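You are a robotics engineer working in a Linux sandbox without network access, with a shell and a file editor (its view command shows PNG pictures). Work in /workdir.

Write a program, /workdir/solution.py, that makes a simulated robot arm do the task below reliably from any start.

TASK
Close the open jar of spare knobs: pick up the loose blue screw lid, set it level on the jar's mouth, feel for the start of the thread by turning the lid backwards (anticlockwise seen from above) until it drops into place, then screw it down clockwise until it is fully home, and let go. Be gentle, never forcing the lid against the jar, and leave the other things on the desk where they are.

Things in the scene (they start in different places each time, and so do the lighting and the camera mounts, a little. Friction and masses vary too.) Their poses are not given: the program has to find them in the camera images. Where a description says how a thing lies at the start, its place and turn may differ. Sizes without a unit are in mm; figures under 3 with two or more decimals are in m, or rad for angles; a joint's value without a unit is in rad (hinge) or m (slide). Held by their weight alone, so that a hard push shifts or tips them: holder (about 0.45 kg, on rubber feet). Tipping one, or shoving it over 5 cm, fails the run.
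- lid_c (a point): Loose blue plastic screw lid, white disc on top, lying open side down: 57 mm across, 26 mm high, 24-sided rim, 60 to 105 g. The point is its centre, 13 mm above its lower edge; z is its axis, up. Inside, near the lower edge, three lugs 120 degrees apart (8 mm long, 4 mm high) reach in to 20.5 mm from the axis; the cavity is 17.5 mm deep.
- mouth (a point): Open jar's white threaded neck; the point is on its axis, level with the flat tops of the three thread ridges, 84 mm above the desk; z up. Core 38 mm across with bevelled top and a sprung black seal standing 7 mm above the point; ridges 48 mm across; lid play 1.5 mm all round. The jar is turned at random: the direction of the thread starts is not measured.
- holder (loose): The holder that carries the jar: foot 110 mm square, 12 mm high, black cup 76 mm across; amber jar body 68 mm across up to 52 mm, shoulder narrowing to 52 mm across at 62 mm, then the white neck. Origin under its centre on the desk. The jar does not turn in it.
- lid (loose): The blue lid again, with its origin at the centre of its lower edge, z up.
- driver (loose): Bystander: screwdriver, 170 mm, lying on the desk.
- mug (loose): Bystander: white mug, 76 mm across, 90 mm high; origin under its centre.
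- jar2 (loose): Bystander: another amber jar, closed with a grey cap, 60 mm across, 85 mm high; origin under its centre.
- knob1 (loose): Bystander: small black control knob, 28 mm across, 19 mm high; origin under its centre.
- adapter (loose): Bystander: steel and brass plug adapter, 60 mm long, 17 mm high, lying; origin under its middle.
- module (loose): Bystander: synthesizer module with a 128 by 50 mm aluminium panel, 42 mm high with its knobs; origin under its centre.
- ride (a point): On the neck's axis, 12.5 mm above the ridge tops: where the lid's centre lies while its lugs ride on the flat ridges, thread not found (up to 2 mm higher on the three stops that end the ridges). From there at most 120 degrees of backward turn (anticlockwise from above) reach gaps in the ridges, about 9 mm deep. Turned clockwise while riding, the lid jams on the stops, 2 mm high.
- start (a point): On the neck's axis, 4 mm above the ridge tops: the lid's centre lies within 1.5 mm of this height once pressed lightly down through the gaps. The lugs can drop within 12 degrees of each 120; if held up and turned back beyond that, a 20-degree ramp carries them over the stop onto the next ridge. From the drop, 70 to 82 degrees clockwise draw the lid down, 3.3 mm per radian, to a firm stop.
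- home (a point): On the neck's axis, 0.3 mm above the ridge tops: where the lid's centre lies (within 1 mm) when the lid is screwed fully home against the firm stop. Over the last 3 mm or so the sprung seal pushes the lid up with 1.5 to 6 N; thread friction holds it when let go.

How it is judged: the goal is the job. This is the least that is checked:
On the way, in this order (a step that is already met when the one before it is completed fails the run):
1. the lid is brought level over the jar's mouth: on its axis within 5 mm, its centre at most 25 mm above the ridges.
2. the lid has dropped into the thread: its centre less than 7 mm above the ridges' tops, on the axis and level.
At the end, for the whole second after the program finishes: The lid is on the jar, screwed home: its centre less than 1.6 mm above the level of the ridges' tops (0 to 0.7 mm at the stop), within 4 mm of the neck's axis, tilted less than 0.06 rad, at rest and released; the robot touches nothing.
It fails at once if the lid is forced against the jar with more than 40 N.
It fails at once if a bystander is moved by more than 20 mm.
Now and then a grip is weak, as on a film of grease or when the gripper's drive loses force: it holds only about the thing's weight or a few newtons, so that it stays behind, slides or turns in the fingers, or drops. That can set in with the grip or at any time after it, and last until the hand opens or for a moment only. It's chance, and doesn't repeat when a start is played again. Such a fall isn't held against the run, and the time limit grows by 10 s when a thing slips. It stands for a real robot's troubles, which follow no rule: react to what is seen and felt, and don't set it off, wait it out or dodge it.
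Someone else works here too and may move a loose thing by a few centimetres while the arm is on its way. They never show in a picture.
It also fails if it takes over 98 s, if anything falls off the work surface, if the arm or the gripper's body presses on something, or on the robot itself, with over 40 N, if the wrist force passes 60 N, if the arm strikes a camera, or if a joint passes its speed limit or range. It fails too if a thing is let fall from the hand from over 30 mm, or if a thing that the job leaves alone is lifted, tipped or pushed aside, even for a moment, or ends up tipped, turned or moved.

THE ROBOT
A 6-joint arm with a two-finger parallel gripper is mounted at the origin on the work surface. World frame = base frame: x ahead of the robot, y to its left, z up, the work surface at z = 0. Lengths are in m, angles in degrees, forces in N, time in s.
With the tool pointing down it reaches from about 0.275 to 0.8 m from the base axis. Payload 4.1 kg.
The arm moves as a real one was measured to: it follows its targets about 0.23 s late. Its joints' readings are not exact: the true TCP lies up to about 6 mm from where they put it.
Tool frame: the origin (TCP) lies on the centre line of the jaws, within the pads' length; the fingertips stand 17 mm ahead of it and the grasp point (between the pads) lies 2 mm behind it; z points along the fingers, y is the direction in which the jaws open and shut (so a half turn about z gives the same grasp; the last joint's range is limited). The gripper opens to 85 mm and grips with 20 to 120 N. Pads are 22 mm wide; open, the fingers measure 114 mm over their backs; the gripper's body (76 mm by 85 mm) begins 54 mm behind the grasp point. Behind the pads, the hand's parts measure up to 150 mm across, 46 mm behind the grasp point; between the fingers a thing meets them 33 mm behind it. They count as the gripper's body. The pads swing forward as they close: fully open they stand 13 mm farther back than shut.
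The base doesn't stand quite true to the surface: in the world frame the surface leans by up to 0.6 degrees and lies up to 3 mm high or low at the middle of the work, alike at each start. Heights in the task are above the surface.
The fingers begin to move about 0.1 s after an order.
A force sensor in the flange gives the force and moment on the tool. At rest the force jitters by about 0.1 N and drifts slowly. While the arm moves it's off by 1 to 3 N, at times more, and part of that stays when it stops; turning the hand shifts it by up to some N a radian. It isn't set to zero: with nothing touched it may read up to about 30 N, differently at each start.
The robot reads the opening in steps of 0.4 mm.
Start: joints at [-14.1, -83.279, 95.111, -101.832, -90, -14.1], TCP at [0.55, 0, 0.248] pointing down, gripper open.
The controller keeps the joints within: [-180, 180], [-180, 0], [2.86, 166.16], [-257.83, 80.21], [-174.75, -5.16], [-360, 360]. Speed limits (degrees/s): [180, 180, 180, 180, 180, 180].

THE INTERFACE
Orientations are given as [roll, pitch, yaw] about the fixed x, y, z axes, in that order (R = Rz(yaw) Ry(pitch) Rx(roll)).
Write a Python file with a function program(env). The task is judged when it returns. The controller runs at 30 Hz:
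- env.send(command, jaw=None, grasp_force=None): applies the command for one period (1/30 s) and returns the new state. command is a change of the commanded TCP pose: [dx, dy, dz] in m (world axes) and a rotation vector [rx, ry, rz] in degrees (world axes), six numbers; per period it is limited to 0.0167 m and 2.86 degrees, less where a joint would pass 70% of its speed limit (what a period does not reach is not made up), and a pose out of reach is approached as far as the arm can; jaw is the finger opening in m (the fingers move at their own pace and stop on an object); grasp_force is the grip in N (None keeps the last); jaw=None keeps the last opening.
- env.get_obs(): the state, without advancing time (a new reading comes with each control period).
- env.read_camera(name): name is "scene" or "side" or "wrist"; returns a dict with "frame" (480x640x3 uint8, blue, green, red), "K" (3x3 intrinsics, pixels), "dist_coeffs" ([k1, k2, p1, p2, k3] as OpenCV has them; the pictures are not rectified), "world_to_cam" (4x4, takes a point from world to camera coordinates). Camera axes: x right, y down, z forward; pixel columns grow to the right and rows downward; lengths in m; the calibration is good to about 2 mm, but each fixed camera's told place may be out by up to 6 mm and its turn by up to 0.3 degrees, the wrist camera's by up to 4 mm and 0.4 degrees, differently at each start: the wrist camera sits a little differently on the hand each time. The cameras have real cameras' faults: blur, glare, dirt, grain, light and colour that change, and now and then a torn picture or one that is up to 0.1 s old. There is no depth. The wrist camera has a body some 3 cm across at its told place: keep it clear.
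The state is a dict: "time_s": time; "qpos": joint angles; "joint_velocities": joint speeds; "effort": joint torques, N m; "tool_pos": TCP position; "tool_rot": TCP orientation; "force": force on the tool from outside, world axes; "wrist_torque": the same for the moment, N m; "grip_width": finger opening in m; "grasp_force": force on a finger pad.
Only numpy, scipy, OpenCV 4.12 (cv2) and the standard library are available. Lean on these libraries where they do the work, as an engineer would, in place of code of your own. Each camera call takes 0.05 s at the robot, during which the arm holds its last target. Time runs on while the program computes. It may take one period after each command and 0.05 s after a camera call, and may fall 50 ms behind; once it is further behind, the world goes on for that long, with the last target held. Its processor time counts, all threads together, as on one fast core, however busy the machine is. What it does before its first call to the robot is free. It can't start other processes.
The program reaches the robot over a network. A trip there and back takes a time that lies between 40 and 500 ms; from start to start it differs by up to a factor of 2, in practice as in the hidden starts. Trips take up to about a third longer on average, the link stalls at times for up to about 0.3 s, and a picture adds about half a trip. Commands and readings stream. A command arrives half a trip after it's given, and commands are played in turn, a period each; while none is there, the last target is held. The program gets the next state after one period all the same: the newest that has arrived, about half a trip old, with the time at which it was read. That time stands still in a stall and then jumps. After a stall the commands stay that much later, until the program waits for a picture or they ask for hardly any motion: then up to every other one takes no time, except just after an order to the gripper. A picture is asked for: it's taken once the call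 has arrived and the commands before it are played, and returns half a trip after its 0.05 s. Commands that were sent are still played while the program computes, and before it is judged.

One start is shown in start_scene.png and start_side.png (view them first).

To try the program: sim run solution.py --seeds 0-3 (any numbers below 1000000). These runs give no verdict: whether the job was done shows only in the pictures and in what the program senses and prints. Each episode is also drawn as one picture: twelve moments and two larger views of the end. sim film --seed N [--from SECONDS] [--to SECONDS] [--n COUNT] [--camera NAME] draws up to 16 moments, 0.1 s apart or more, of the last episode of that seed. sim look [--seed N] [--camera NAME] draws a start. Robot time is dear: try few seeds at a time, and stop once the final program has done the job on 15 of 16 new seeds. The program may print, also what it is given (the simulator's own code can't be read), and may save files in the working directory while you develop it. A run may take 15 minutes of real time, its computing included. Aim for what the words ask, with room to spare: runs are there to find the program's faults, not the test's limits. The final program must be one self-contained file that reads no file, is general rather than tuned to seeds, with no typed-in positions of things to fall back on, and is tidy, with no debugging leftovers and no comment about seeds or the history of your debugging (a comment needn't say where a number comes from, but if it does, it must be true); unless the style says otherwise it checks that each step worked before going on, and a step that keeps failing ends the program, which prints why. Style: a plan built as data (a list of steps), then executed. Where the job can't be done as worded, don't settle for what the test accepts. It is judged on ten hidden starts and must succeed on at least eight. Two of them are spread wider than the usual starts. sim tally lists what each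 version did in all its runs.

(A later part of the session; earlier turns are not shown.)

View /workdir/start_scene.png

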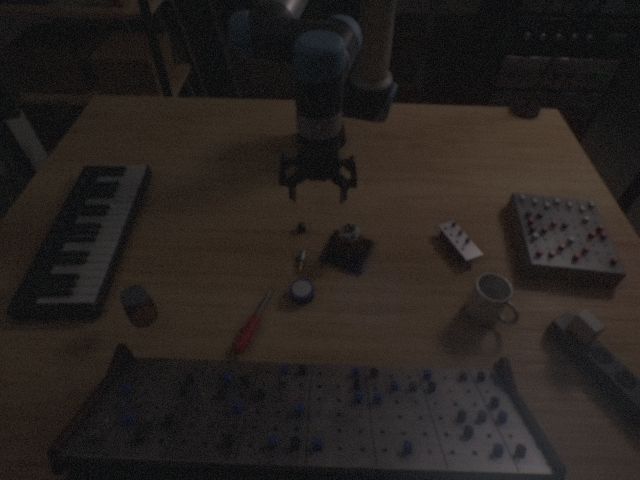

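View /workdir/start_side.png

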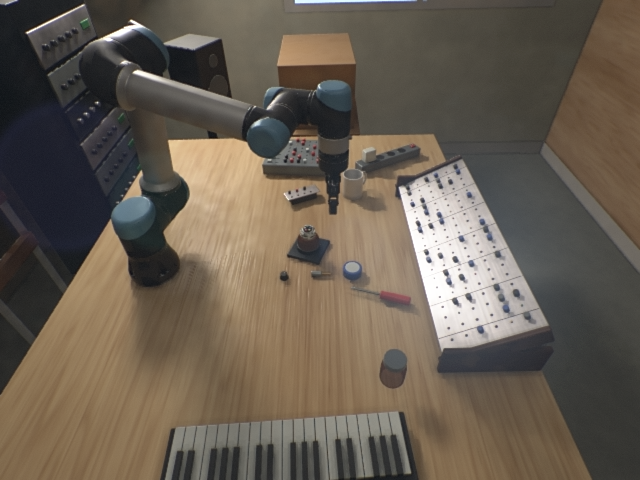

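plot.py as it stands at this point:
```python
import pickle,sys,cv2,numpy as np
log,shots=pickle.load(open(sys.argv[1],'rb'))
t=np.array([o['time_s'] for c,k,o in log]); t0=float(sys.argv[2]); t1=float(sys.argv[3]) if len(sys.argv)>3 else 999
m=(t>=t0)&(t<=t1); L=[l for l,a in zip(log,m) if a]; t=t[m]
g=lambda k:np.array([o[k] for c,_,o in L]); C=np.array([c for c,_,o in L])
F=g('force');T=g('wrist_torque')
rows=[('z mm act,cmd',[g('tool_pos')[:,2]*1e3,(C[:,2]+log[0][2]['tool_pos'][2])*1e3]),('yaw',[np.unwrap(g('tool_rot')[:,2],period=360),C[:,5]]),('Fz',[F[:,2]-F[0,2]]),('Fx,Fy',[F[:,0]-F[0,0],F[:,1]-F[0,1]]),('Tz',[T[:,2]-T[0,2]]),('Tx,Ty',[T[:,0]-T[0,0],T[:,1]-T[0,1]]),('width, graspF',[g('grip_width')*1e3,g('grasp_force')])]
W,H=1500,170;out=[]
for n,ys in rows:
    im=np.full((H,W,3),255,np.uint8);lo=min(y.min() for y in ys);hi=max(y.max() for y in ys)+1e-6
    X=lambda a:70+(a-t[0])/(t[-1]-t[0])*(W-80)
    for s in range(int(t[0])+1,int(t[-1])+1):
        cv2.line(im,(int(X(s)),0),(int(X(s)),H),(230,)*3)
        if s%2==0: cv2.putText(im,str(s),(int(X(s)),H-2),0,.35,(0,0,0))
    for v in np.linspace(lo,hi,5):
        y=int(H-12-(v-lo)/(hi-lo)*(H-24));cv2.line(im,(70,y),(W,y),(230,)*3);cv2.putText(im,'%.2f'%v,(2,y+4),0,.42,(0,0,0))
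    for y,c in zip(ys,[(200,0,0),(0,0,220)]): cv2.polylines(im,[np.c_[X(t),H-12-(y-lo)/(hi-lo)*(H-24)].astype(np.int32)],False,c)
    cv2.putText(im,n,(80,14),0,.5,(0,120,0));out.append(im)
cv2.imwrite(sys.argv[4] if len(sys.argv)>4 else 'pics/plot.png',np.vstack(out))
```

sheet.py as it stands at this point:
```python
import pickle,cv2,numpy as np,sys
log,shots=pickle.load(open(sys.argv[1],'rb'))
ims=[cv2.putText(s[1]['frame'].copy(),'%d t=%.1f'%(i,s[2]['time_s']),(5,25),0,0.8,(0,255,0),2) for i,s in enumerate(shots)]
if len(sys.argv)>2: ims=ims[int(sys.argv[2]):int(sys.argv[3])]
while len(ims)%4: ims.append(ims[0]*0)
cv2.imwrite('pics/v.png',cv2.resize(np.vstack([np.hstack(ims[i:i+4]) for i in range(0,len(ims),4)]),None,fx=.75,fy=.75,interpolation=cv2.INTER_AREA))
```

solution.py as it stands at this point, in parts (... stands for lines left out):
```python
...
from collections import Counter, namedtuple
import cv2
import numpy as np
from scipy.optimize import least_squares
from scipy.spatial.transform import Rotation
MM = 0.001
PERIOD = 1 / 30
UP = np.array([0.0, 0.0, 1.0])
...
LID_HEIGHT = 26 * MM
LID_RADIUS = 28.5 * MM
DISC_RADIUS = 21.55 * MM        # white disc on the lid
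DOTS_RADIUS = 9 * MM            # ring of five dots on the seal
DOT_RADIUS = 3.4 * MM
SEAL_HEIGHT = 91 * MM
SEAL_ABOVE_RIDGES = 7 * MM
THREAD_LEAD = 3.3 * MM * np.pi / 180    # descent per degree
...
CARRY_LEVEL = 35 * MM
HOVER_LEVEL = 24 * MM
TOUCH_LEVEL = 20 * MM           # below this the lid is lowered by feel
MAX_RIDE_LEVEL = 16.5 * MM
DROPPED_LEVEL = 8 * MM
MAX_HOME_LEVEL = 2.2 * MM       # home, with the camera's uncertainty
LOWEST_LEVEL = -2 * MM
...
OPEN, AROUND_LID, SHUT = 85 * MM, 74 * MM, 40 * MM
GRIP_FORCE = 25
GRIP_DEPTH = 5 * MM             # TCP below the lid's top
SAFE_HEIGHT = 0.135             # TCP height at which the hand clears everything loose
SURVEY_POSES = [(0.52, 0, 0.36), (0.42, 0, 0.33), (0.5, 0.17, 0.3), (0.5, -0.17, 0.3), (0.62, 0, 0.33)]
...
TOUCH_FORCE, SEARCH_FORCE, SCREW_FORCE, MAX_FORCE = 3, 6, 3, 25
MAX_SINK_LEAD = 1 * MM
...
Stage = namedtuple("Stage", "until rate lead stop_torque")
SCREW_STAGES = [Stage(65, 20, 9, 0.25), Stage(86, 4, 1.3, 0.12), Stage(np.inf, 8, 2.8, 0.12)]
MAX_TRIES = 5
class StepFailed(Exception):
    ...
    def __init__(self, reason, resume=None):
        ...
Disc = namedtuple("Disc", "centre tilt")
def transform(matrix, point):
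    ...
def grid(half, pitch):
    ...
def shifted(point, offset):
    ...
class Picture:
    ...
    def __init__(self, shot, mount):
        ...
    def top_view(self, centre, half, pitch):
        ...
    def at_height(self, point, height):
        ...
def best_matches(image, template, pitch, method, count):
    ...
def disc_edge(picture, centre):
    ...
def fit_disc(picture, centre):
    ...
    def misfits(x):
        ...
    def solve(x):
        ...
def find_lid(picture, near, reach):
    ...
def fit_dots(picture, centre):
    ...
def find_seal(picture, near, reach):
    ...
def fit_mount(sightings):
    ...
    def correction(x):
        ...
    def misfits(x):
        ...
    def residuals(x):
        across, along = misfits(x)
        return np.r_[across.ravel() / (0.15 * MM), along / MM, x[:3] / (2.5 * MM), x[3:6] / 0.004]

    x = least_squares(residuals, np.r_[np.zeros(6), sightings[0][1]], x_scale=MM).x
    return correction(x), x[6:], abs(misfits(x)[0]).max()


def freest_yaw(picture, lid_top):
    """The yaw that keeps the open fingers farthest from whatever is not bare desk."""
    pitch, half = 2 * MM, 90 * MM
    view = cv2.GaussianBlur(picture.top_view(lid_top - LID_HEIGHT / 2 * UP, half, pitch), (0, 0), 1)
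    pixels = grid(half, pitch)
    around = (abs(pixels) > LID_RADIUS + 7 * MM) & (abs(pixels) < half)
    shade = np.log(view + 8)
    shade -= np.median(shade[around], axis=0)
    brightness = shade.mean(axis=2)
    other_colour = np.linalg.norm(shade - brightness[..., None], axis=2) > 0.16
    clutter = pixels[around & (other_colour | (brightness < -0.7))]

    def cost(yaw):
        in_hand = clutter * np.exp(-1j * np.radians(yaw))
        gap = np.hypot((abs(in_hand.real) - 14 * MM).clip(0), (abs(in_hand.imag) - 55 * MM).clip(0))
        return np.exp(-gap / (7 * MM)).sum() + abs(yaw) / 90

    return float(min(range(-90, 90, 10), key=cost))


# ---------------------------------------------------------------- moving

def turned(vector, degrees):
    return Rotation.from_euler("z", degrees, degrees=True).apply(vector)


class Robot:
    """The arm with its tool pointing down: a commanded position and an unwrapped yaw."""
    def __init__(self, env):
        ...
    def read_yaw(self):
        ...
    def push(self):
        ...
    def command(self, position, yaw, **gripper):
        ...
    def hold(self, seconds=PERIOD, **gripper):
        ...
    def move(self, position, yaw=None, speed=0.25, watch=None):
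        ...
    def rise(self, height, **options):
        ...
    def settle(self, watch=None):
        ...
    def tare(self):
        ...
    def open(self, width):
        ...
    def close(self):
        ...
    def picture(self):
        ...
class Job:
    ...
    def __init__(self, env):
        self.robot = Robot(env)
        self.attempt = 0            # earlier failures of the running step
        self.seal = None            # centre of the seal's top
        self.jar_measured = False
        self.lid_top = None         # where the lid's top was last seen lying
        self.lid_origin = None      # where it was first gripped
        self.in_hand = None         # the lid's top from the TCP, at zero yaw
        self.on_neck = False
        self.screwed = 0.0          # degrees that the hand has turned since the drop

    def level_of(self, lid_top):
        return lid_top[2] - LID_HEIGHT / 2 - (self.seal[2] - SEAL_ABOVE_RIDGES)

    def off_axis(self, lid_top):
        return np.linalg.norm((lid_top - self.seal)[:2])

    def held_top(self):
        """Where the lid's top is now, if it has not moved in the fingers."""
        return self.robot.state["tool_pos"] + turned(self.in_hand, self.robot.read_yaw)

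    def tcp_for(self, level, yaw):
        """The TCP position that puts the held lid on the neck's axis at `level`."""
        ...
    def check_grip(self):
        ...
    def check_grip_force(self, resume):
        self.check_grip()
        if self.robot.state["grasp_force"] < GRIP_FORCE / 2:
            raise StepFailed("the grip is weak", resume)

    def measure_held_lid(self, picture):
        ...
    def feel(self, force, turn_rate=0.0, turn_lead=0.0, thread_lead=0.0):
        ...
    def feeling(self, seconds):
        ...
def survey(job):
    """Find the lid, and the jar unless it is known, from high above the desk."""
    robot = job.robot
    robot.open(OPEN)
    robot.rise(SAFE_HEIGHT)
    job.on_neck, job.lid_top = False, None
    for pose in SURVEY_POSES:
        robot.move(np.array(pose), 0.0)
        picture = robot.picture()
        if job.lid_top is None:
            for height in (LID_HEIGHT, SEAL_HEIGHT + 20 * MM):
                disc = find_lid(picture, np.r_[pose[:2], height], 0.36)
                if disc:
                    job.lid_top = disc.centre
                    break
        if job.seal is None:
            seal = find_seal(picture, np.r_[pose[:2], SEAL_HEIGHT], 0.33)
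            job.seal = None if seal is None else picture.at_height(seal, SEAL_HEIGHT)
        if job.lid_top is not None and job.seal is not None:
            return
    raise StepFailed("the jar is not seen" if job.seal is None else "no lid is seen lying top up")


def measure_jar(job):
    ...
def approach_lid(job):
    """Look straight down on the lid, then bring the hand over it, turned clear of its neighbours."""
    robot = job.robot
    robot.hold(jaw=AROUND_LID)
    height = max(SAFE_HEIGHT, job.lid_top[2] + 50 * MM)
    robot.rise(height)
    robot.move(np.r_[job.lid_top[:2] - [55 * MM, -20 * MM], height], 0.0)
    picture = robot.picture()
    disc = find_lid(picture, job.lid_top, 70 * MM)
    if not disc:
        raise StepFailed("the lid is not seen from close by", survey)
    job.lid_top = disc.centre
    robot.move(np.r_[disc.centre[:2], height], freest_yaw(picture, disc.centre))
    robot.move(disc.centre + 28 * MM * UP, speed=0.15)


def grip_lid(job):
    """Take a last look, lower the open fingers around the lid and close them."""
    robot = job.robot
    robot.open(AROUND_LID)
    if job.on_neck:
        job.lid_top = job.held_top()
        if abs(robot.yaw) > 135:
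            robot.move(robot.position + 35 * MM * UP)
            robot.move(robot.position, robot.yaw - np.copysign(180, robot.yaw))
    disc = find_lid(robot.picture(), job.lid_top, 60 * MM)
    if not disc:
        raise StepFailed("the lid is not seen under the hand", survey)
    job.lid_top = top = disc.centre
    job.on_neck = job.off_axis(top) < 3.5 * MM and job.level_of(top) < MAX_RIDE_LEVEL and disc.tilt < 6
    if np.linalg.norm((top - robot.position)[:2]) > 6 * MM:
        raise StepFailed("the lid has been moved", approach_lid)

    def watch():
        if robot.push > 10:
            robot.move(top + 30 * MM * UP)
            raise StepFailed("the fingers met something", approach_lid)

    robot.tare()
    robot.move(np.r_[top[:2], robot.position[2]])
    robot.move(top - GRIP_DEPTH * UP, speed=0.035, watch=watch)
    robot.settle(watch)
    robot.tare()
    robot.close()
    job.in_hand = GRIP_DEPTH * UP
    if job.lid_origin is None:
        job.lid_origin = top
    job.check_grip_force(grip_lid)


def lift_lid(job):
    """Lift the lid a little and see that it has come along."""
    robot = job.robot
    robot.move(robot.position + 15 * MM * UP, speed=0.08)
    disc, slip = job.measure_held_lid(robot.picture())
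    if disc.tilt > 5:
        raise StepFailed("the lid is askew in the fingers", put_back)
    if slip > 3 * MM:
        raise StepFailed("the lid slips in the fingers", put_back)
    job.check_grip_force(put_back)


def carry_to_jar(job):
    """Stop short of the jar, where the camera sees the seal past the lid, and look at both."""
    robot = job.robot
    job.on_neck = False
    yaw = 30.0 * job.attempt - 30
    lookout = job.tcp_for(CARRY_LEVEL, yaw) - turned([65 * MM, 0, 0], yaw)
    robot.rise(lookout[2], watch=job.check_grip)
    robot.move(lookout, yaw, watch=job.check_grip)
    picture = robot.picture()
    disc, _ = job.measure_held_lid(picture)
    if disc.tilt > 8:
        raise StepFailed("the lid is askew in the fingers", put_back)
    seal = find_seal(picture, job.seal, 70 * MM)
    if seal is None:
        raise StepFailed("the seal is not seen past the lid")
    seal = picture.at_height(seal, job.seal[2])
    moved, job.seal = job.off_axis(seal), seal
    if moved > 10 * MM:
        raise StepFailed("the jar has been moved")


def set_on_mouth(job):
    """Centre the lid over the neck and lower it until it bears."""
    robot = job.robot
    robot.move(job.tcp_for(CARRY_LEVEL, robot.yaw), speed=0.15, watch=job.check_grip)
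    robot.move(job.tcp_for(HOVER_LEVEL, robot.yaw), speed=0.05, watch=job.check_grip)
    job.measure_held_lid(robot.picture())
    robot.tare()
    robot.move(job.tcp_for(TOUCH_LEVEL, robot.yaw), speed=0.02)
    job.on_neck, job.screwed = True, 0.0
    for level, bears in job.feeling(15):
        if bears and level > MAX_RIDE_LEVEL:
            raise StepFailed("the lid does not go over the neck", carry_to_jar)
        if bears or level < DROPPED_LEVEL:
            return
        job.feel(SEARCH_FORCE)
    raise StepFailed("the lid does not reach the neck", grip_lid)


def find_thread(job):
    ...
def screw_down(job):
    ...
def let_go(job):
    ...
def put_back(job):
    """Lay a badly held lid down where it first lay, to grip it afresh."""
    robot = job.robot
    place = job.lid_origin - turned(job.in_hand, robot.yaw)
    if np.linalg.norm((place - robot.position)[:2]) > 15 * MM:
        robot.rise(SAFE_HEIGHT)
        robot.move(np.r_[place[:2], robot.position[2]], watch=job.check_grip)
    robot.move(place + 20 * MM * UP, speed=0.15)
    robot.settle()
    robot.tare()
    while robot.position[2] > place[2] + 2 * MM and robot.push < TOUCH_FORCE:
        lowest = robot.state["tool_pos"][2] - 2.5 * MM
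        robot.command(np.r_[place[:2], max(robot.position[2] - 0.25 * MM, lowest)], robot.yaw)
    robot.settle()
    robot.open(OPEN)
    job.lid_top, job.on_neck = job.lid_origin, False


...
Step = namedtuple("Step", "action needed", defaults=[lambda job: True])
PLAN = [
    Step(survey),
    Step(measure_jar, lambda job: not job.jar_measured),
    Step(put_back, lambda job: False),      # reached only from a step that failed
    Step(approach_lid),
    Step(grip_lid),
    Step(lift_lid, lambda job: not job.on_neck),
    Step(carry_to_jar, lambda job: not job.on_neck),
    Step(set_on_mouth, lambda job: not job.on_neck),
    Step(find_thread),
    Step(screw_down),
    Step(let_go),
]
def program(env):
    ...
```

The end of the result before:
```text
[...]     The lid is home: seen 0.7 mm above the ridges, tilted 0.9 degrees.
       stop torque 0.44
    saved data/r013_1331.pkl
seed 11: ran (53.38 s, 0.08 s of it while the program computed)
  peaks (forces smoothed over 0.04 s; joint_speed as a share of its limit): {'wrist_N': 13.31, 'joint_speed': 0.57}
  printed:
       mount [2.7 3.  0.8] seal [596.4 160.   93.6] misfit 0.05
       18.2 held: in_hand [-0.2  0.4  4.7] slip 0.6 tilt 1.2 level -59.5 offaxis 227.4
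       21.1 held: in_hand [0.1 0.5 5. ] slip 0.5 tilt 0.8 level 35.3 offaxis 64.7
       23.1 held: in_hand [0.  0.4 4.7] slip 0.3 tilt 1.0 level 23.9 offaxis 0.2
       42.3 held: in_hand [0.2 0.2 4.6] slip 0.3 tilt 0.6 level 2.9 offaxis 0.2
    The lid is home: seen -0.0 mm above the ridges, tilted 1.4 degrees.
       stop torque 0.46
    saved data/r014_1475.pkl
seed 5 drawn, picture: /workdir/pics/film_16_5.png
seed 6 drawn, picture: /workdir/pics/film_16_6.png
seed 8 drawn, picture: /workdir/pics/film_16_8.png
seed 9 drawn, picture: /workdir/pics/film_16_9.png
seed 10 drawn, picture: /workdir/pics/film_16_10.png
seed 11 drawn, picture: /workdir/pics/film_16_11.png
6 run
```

```bash
cd /workdir; python3 - <<'E'
s=open('solution.py').read()
def rep(a,b):
    global s
    assert s.count(a)==1,a
    s=s.replace(a,b)
rep('''        self.lid_origin = None      # where it was first gripped
''','''        self.lid_rest = None        # where its top was when it last lay flat on the desk
''')
rep('''    job.on_neck = job.off_axis(top) < 3.5 * MM and job.level_of(top) < MAX_RIDE_LEVEL and disc.tilt < 6
''','''    job.note_lid(disc)
''')
rep("    job.lid_top = top = disc.centre\n","    top = disc.centre\n")
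rep('''    if job.lid_origin is None:
        job.lid_origin = top
''','')
rep('''    def held_top(self):''','''    def note_lid(self, disc):
        """Record where the loose lid lies: in the thread, on the ridges, or elsewhere."""
        top = self.lid_top = disc.centre
        level, off_axis = self.level_of(top), self.off_axis(top)
        in_thread = 2 * LOWEST_LEVEL < level < DROPPED_LEVEL and off_axis < LID_RADIUS
        self.on_neck = in_thread or (level < MAX_RIDE_LEVEL and off_axis < 3.5 * MM and disc.tilt < 6)
        if in_thread and off_axis > 2 * MM:
            self.seal = np.r_[top[:2], self.seal[2]]
        if self.lid_rest is None or (disc.tilt < 3.5 and abs(top[2] - self.lid_rest[2]) < 6 * MM):
            self.lid_rest = top

    def held_top(self):''')
s=s.replace("job.lid_origin","job.lid_rest").replace("down where it first lay,","down where it last lay flat,")
a=s.index("    lookout = job.tcp_for");b=s.index("    seal = picture.at_height(seal, job.seal[2])")
s=s[:a]+'''    robot.rise(job.tcp_for(CARRY_LEVEL, yaw)[2], watch=job.check_grip)
    for back in (65 * MM, 115 * MM):
        robot.move(job.tcp_for(CARRY_LEVEL, yaw) - turned([back, 0, 0], yaw), yaw, watch=job.check_grip)
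        picture = robot.picture()
        job.check_grip()
        disc, _ = job.measure_held_lid(picture)
        if disc.tilt > 8:
            raise StepFailed("the lid is askew in the fingers", put_back)
        seal = find_seal(picture, job.seal, 70 * MM)
        if seal is not None:
            break
    else:
        raise StepFailed("the seal is not seen past the lid")
'''+s[b:]
rep('''    job.measure_held_lid(robot.picture())
    robot.tare()
''','''    job.measure_held_lid(robot.picture())
    job.check_grip()
    robot.tare()
''')
open('solution.py','w').write(s)
E
cat > inject.py <<'E'

_send=_Rec.send
def _inj(s,c,**k):
    if not hasattr(s,'st'): s.st='wait'; s.n=0; s.last=None
    o=s.last
    if s.st=='wait' and o is not None and o['grasp_force']>20:
        s.n+=1
        if TRIG(s,o): s.st='on'; s.m=0; print('   INJECT at %.1f'%o['time_s'])
    if s.st=='on':
        s.m+=1
        if k.get('jaw',0)>0.07: s.st='done'
        elif MOMENT and s.m>8: s.st='done'; k['jaw']=0.04
        else: k['jaw']=0.0585
    o=s.last=_send(s,c,**k)
    if s.st=='on' and not MOMENT: o=dict(o,grasp_force=27.)
    return o
_Rec.send=_inj
E
mk(){ cat solution.py harness.py inject.py > $1; echo "MOMENT=$2; TRIG=lambda s,o: $3" >> $1; }
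mk i1.py True "s.n>85"; mk i2.py False "s.n>370"; mk i3.py False "s.n>3"; mk i4.py True "s.n>185"
sim run i1.py --seeds 10 & sim run i2.py --seeds 11 & sim run i3.py --seeds 9 & sim run i4.py --seeds 8; wait
```

```text
seed 11: ran (49.62 s, 0.09 s of it while the program computed)
  peaks (forces smoothed over 0.04 s; joint_speed as a share of its limit): {'wrist_N': 13.44, 'joint_speed': 0.57}
  printed:
       mount [2.7 3.  0.8] seal [596.4 160.   93.6] misfit 0.04
       18.2 held: in_hand [-0.2  0.4  4.6] slip 0.6 tilt 1.3 level -59.5 offaxis 227.3
       21.2 held: in_hand [-0.   0.5  4.9] slip 0.4 tilt 0.8 level 35.2 offaxis 64.8
       23.1 held: in_hand [0.  0.3 4.7] slip 0.3 tilt 0.9 level 24.0 offaxis 0.2
       INJECT at 30.0
       35.4 held: in_hand [-0.3 -0.1  8.9] slip 4.2 tilt 0.4 level 3.1 offaxis 0.6
    35.4 s, find_thread: the lid slips in the fingers
       38.9 held: in_hand [0.  0.4 4.6] slip 0.5 tilt 0.3 level 2.8 offaxis 0.2
    The lid is home: seen 0.3 mm above the ridges, tilted 0.3 degrees.
       stop torque 0.46
    saved data/r015_1346.pkl
seed 11 drawn, picture: /workdir/pics/film_20_11.png
1 run
seed 10: ran (57.68 s, 0.14 s of it while the program computed)
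  peaks (forces smoothed over 0.04 s; joint_speed as a share of its limit): {'wrist_N': 10.22, 'joint_speed': 0.5}
  printed:
       mount [-0.9  2.3  0.6] seal [566.2 125.5  92.8] misfit 0.04
       18.2 held: in_hand [-0.3  0.1  4.3] slip 0.7 tilt 0.1 level -57.9 offaxis 372.5
       INJECT at 20.0
    20.5 s, carry_to_jar: the lid is not between the fingers
       32.8 held: in_hand [-0.4 -0.1  4.4] slip 0.7 tilt 0.4 level -57.9 offaxis 144.8
       35.4 held: in_hand [-0.2  0.1  4.4] slip 0.2 tilt 0.7 level 35.0 offaxis 64.8
       37.3 held: in_hand [-0.1 -0.1  4.3] slip 0.2 tilt 0.8 level 24.1 offaxis 0.1
       45.6 held: in_hand [ 0.  -0.1  4.5] slip 0.3 tilt 0.9 level 3.6 offaxis 0.2
    The lid is home: seen 0.8 mm above the ridges, tilted 0.5 degrees.
       stop torque 0.44
    saved data/r016_1583.pkl
seed 10 drawn, picture: /workdir/pics/film_17_10.png
1 run
seed 9: ran (58.35 s, 0.09 s of it while the program computed)
  peaks (forces smoothed over 0.04 s; joint_speed as a share of its limit): {'wrist_N': 12.31, 'joint_speed': 0.47}; upsets: ['lid was moved 22 mm at 9.6 s']
  printed:
       mount [3.1 0.2 0.1] seal [446.4 -26.2  94. ] misfit 0.05
       INJECT at 16.9
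       18.2 held: in_hand [-0.1  0.  -9.7] slip 14.7 tilt 1.0 level -70.8 offaxis 206.2
    18.2 s, lift_lid: the lid slips in the fingers
       32.5 held: in_hand [-0.4  0.2  4.9] slip 0.4 tilt 0.7 level -56.1 offaxis 206.5
       35.1 held: in_hand [-0.4 -0.   4.9] slip 0.3 tilt 0.6 level 35.0 offaxis 64.9
       36.9 held: in_hand [-0.3  0.2  4.8] slip 0.3 tilt 0.7 level 24.1 offaxis 0.2
       47.4 held: in_hand [-0.   0.1  5.1] slip 0.5 tilt 1.1 level 3.0 offaxis 0.4
    The lid is home: seen -0.2 mm above the ridges, tilted 0.8 degrees.
       stop torque 0.45
    saved data/r017_1613.pkl
seed 9 drawn, picture: /workdir/pics/film_19_9.png
1 run
seed 8: ran (58.2 s, 0.09 s of it while the program computed)
  peaks (forces smoothed over 0.04 s; joint_speed as a share of its limit): {'wrist_N': 9.82, 'joint_speed': 0.58}; upsets: ['lid was moved 16 mm at 10.6 s']
  printed:
       mount [0.4 1.  0.3] seal [471.  219.2  95.2] misfit 0.05
       19.0 held: in_hand [0.2 0.4 5.1] slip 0.4 tilt 0.8 level -57.1 offaxis 312.5
       22.6 held: in_hand [-0.1  0.3  4.8] slip 0.5 tilt 1.1 level 34.7 offaxis 65.3
       24.5 held: in_hand [-0.   0.3  4.6] slip 0.2 tilt 0.9 level 24.0 offaxis 0.1
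       35.0 held: in_hand [-0.4  0.4 16.5] slip 11.9 tilt 0.5 level 11.5 offaxis 0.3
    35.0 s, find_thread: the lid slips in the fingers
       INJECT at 44.0
    44.2 s, find_thread: the grip is weak
       47.5 held: in_hand [0.1 0.4 4.9] slip 0.4 tilt 2.0 level 2.7 offaxis 0.7
    The lid is home: seen -0.0 mm above the ridges, tilted 0.4 degrees.
       stop torque 0.51
    saved data/r018_1592.pkl
seed 8 drawn, picture: /workdir/pics/film_18_8.png
1 run
```

```bash
cd /workdir; python3 plot.py data/r018_*.pkl 15 99 pics/a.png
```

View /workdir/pics/a.png

View /workdir/pics/film_17_10.png

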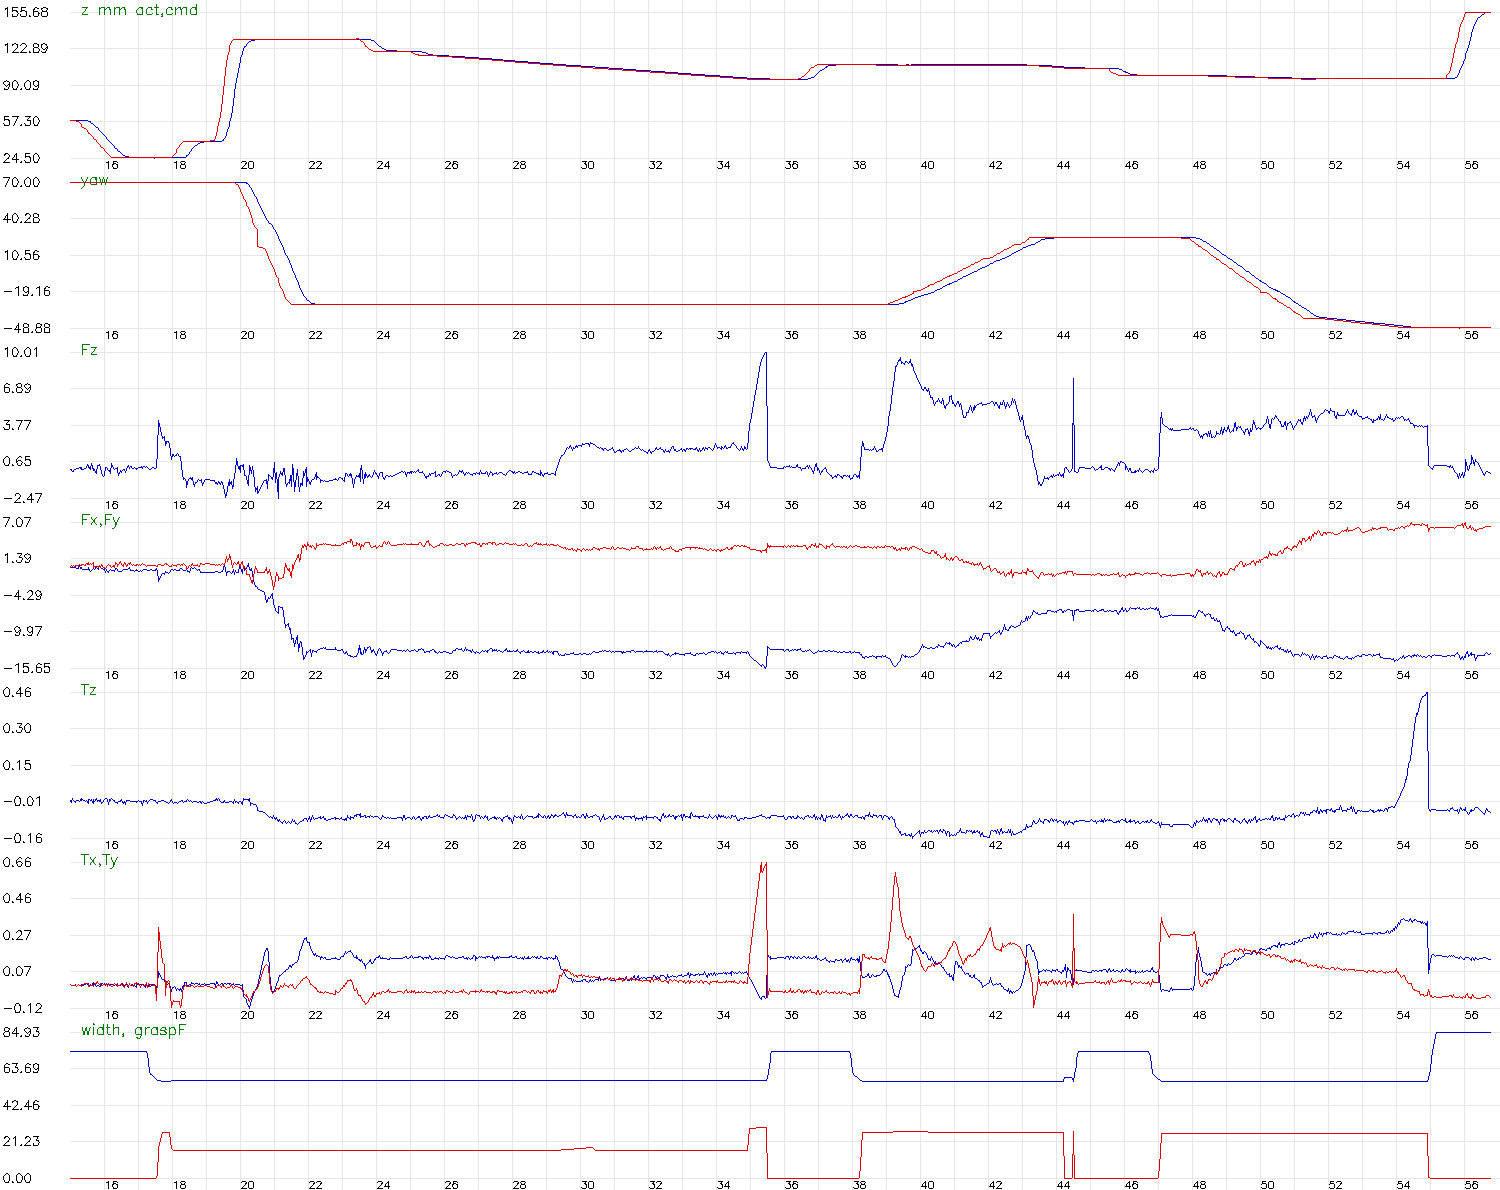

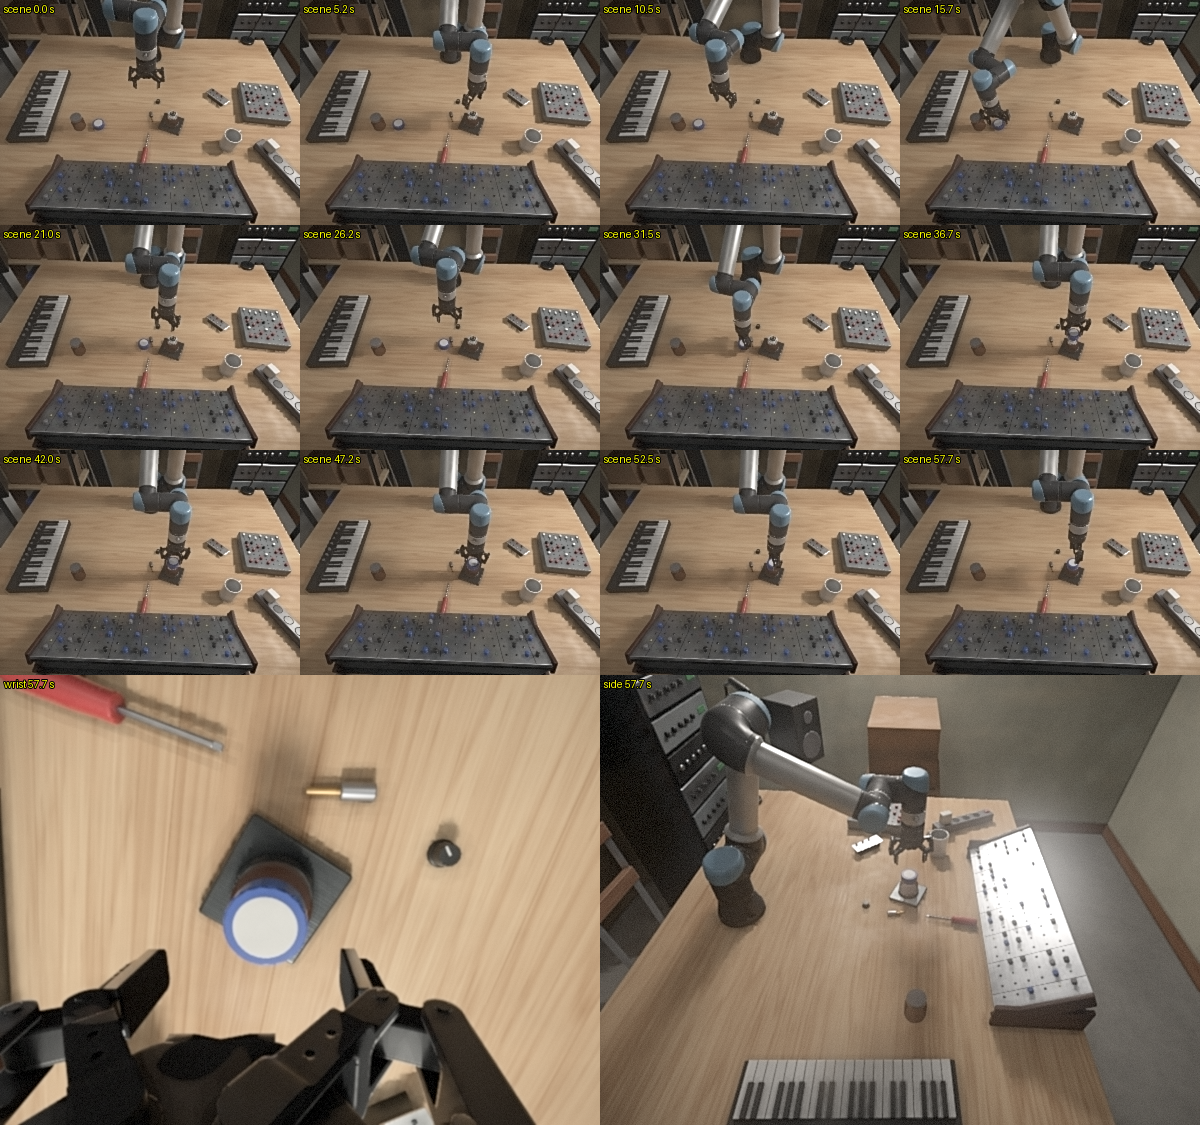

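```bash
cd /workdir; cat > t5.py <<'E'
import pickle,glob,inspect,solution
from solution import *
src=inspect.getsource(freest_yaw).replace("return float(min(range(-90, 90, 10), key=cost))","return float(min(range(-90, 90, 10), key=cost)),clutter,half")
exec(src)
ims=[]
for f in sorted(glob.glob('data/r0*_*.pkl')):
    log,shots=pickle.load(open(f,'rb'))
    for i,s in enumerate(shots):
        o=s[2]
        if i>3 and abs(o['tool_pos'][2]-.135)<.002 and 0.07<o['grip_width']<0.08:
            p=Picture(s[1],np.eye(4)); d=find_lid(p,np.r_[o['tool_pos'][:2]+[.055,-.02],.026],.07)
            y,cl,half=freest_yaw(p,d.centre)
            v=p.top_view(d.centre-.013*UP,.14,.001).astype(np.uint8)
            for c in cl: cv2.circle(v,(int(140+c.real*1e3),int(140+c.imag*1e3)),0,(0,0,255))
            for w,h in((22,101),(40,150)): cv2.polylines(v,[cv2.boxPoints(((140,140),(w,h),y)).astype(np.int32)],True,(0,255,0))
            cv2.putText(v,f[5:9],(3,15),0,.5,(255,255,255));ims.append(v)
while len(ims)%6: ims.append(ims[0]*0)
cv2.imwrite('pics/v.png',np.vstack([np.hstack(ims[i:i+6]) for i in range(0,len(ims),6)]))
E
python3 t5.py
```

View /workdir/pics/v.png

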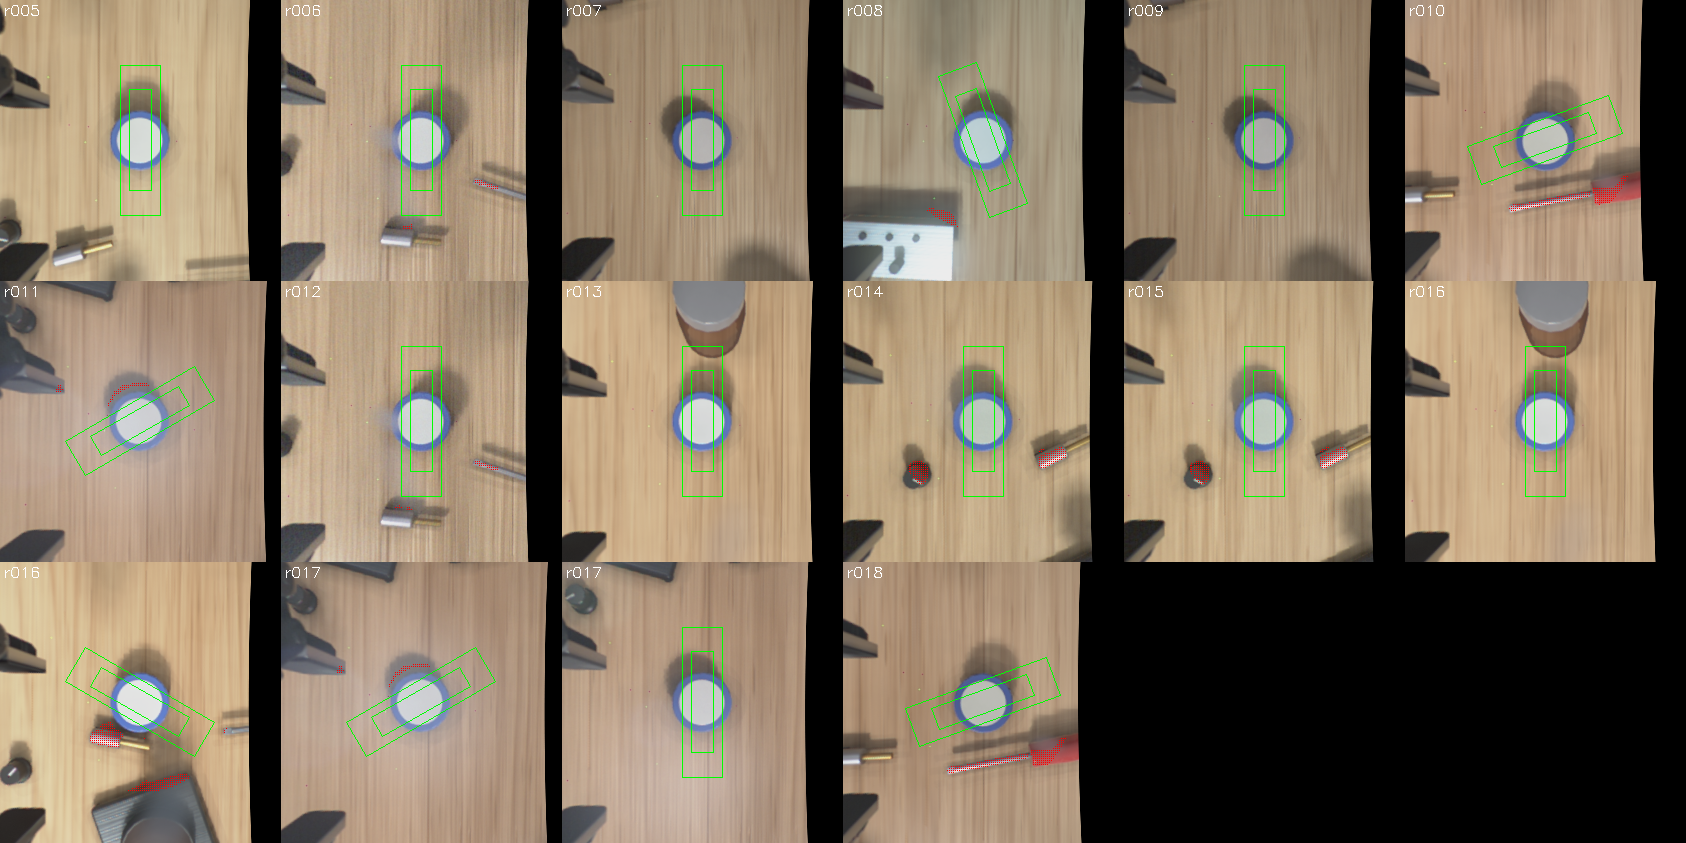

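```bash
cd /workdir; python3 - <<'E'
s=open('solution.py').read()
a=s.index("def freest_yaw");b=s.index("    return float(min(range(-90")
s=s[:a]+'''def freest_yaw(picture, lid_top):
    """The yaw that keeps the open hand farthest from whatever is not bare desk."""
    half = 95 * MM
    view = cv2.GaussianBlur(picture.top_view(lid_top - LID_HEIGHT / 2 * UP, half, MM), (0, 0), 1)
    pixels = grid(half, MM)
    around = (abs(pixels) > LID_RADIUS + 8 * MM) & (abs(pixels) < half)
    shade = np.log(view + 8)
    shade -= np.median(shade[around], axis=0)
    brightness = shade.mean(axis=2)
    other_colour = np.linalg.norm(shade - brightness[..., None], axis=2) > 0.17
    outline = np.hypot(*np.gradient(brightness)) > 0.085       # sharper than a shadow's edge
    outline = cv2.dilate(outline.astype(np.uint8), np.ones((3, 3), np.uint8)) > 0
    clutter = pixels[around & (other_colour | outline)]

    def cost(yaw):
        in_hand = clutter * np.exp(-1j * np.radians(yaw))
        total = abs(yaw) / 30
        for thickness, width, weight in ((28 * MM, 108 * MM, 1), (76 * MM, 150 * MM, 0.2)):   # fingers, body
            gap = np.hypot((abs(in_hand.real) - thickness / 2).clip(0), (abs(in_hand.imag) - width / 2).clip(0))
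            total += weight * np.exp(-gap / (6 * MM)).sum()
        return total

'''+s[b:]
s=s.replace('< GRIP_FORCE / 2:','< 0.8 * GRIP_FORCE:')
open('solution.py','w').write(s)
E
python3 t5.py; python3 - <<'E'
import pickle,glob,numpy as np
for f in sorted(glob.glob('/workdir/data/r0*_*.pkl')):
    log,_=pickle.load(open(f,'rb'));g=np.array([o['grasp_force'] for c,k,o in log]);g=g[g>1];print(f[-13:],np.percentile(g,[1,3,50,99]).round(1))
E
```

View /workdir/pics/v.png

```text
r005_1208.pkl [26.6 26.7 26.7 27.5]
r006_1470.pkl [26.5 26.7 27.  28.5]
r007_1540.pkl [26.5 26.5 26.7 28.7]
r008_1737.pkl [ 5.7 26.7 27.2 30.3]
r009_1300.pkl [26.2 26.7 26.7 27.7]
r010_1339.pkl [26.4 26.7 26.7 27.7]
r011_1352.pkl [26.  26.7 26.8 27.8]
r012_1573.pkl [25.9 26.7 27.  28. ]
r013_1331.pkl [25.7 28.7 28.8 29.6]
r014_1475.pkl [25.5 26.7 27.1 28. ]
r015_1346.pkl [25.5 25.5 26.7 28. ]
r016_1583.pkl [25.7 25.7 26.7 27.5]
r017_1613.pkl [26.  26.1 26.7 27.8]
r018_1592.pkl [15.8 15.8 16.2 27. ]
```

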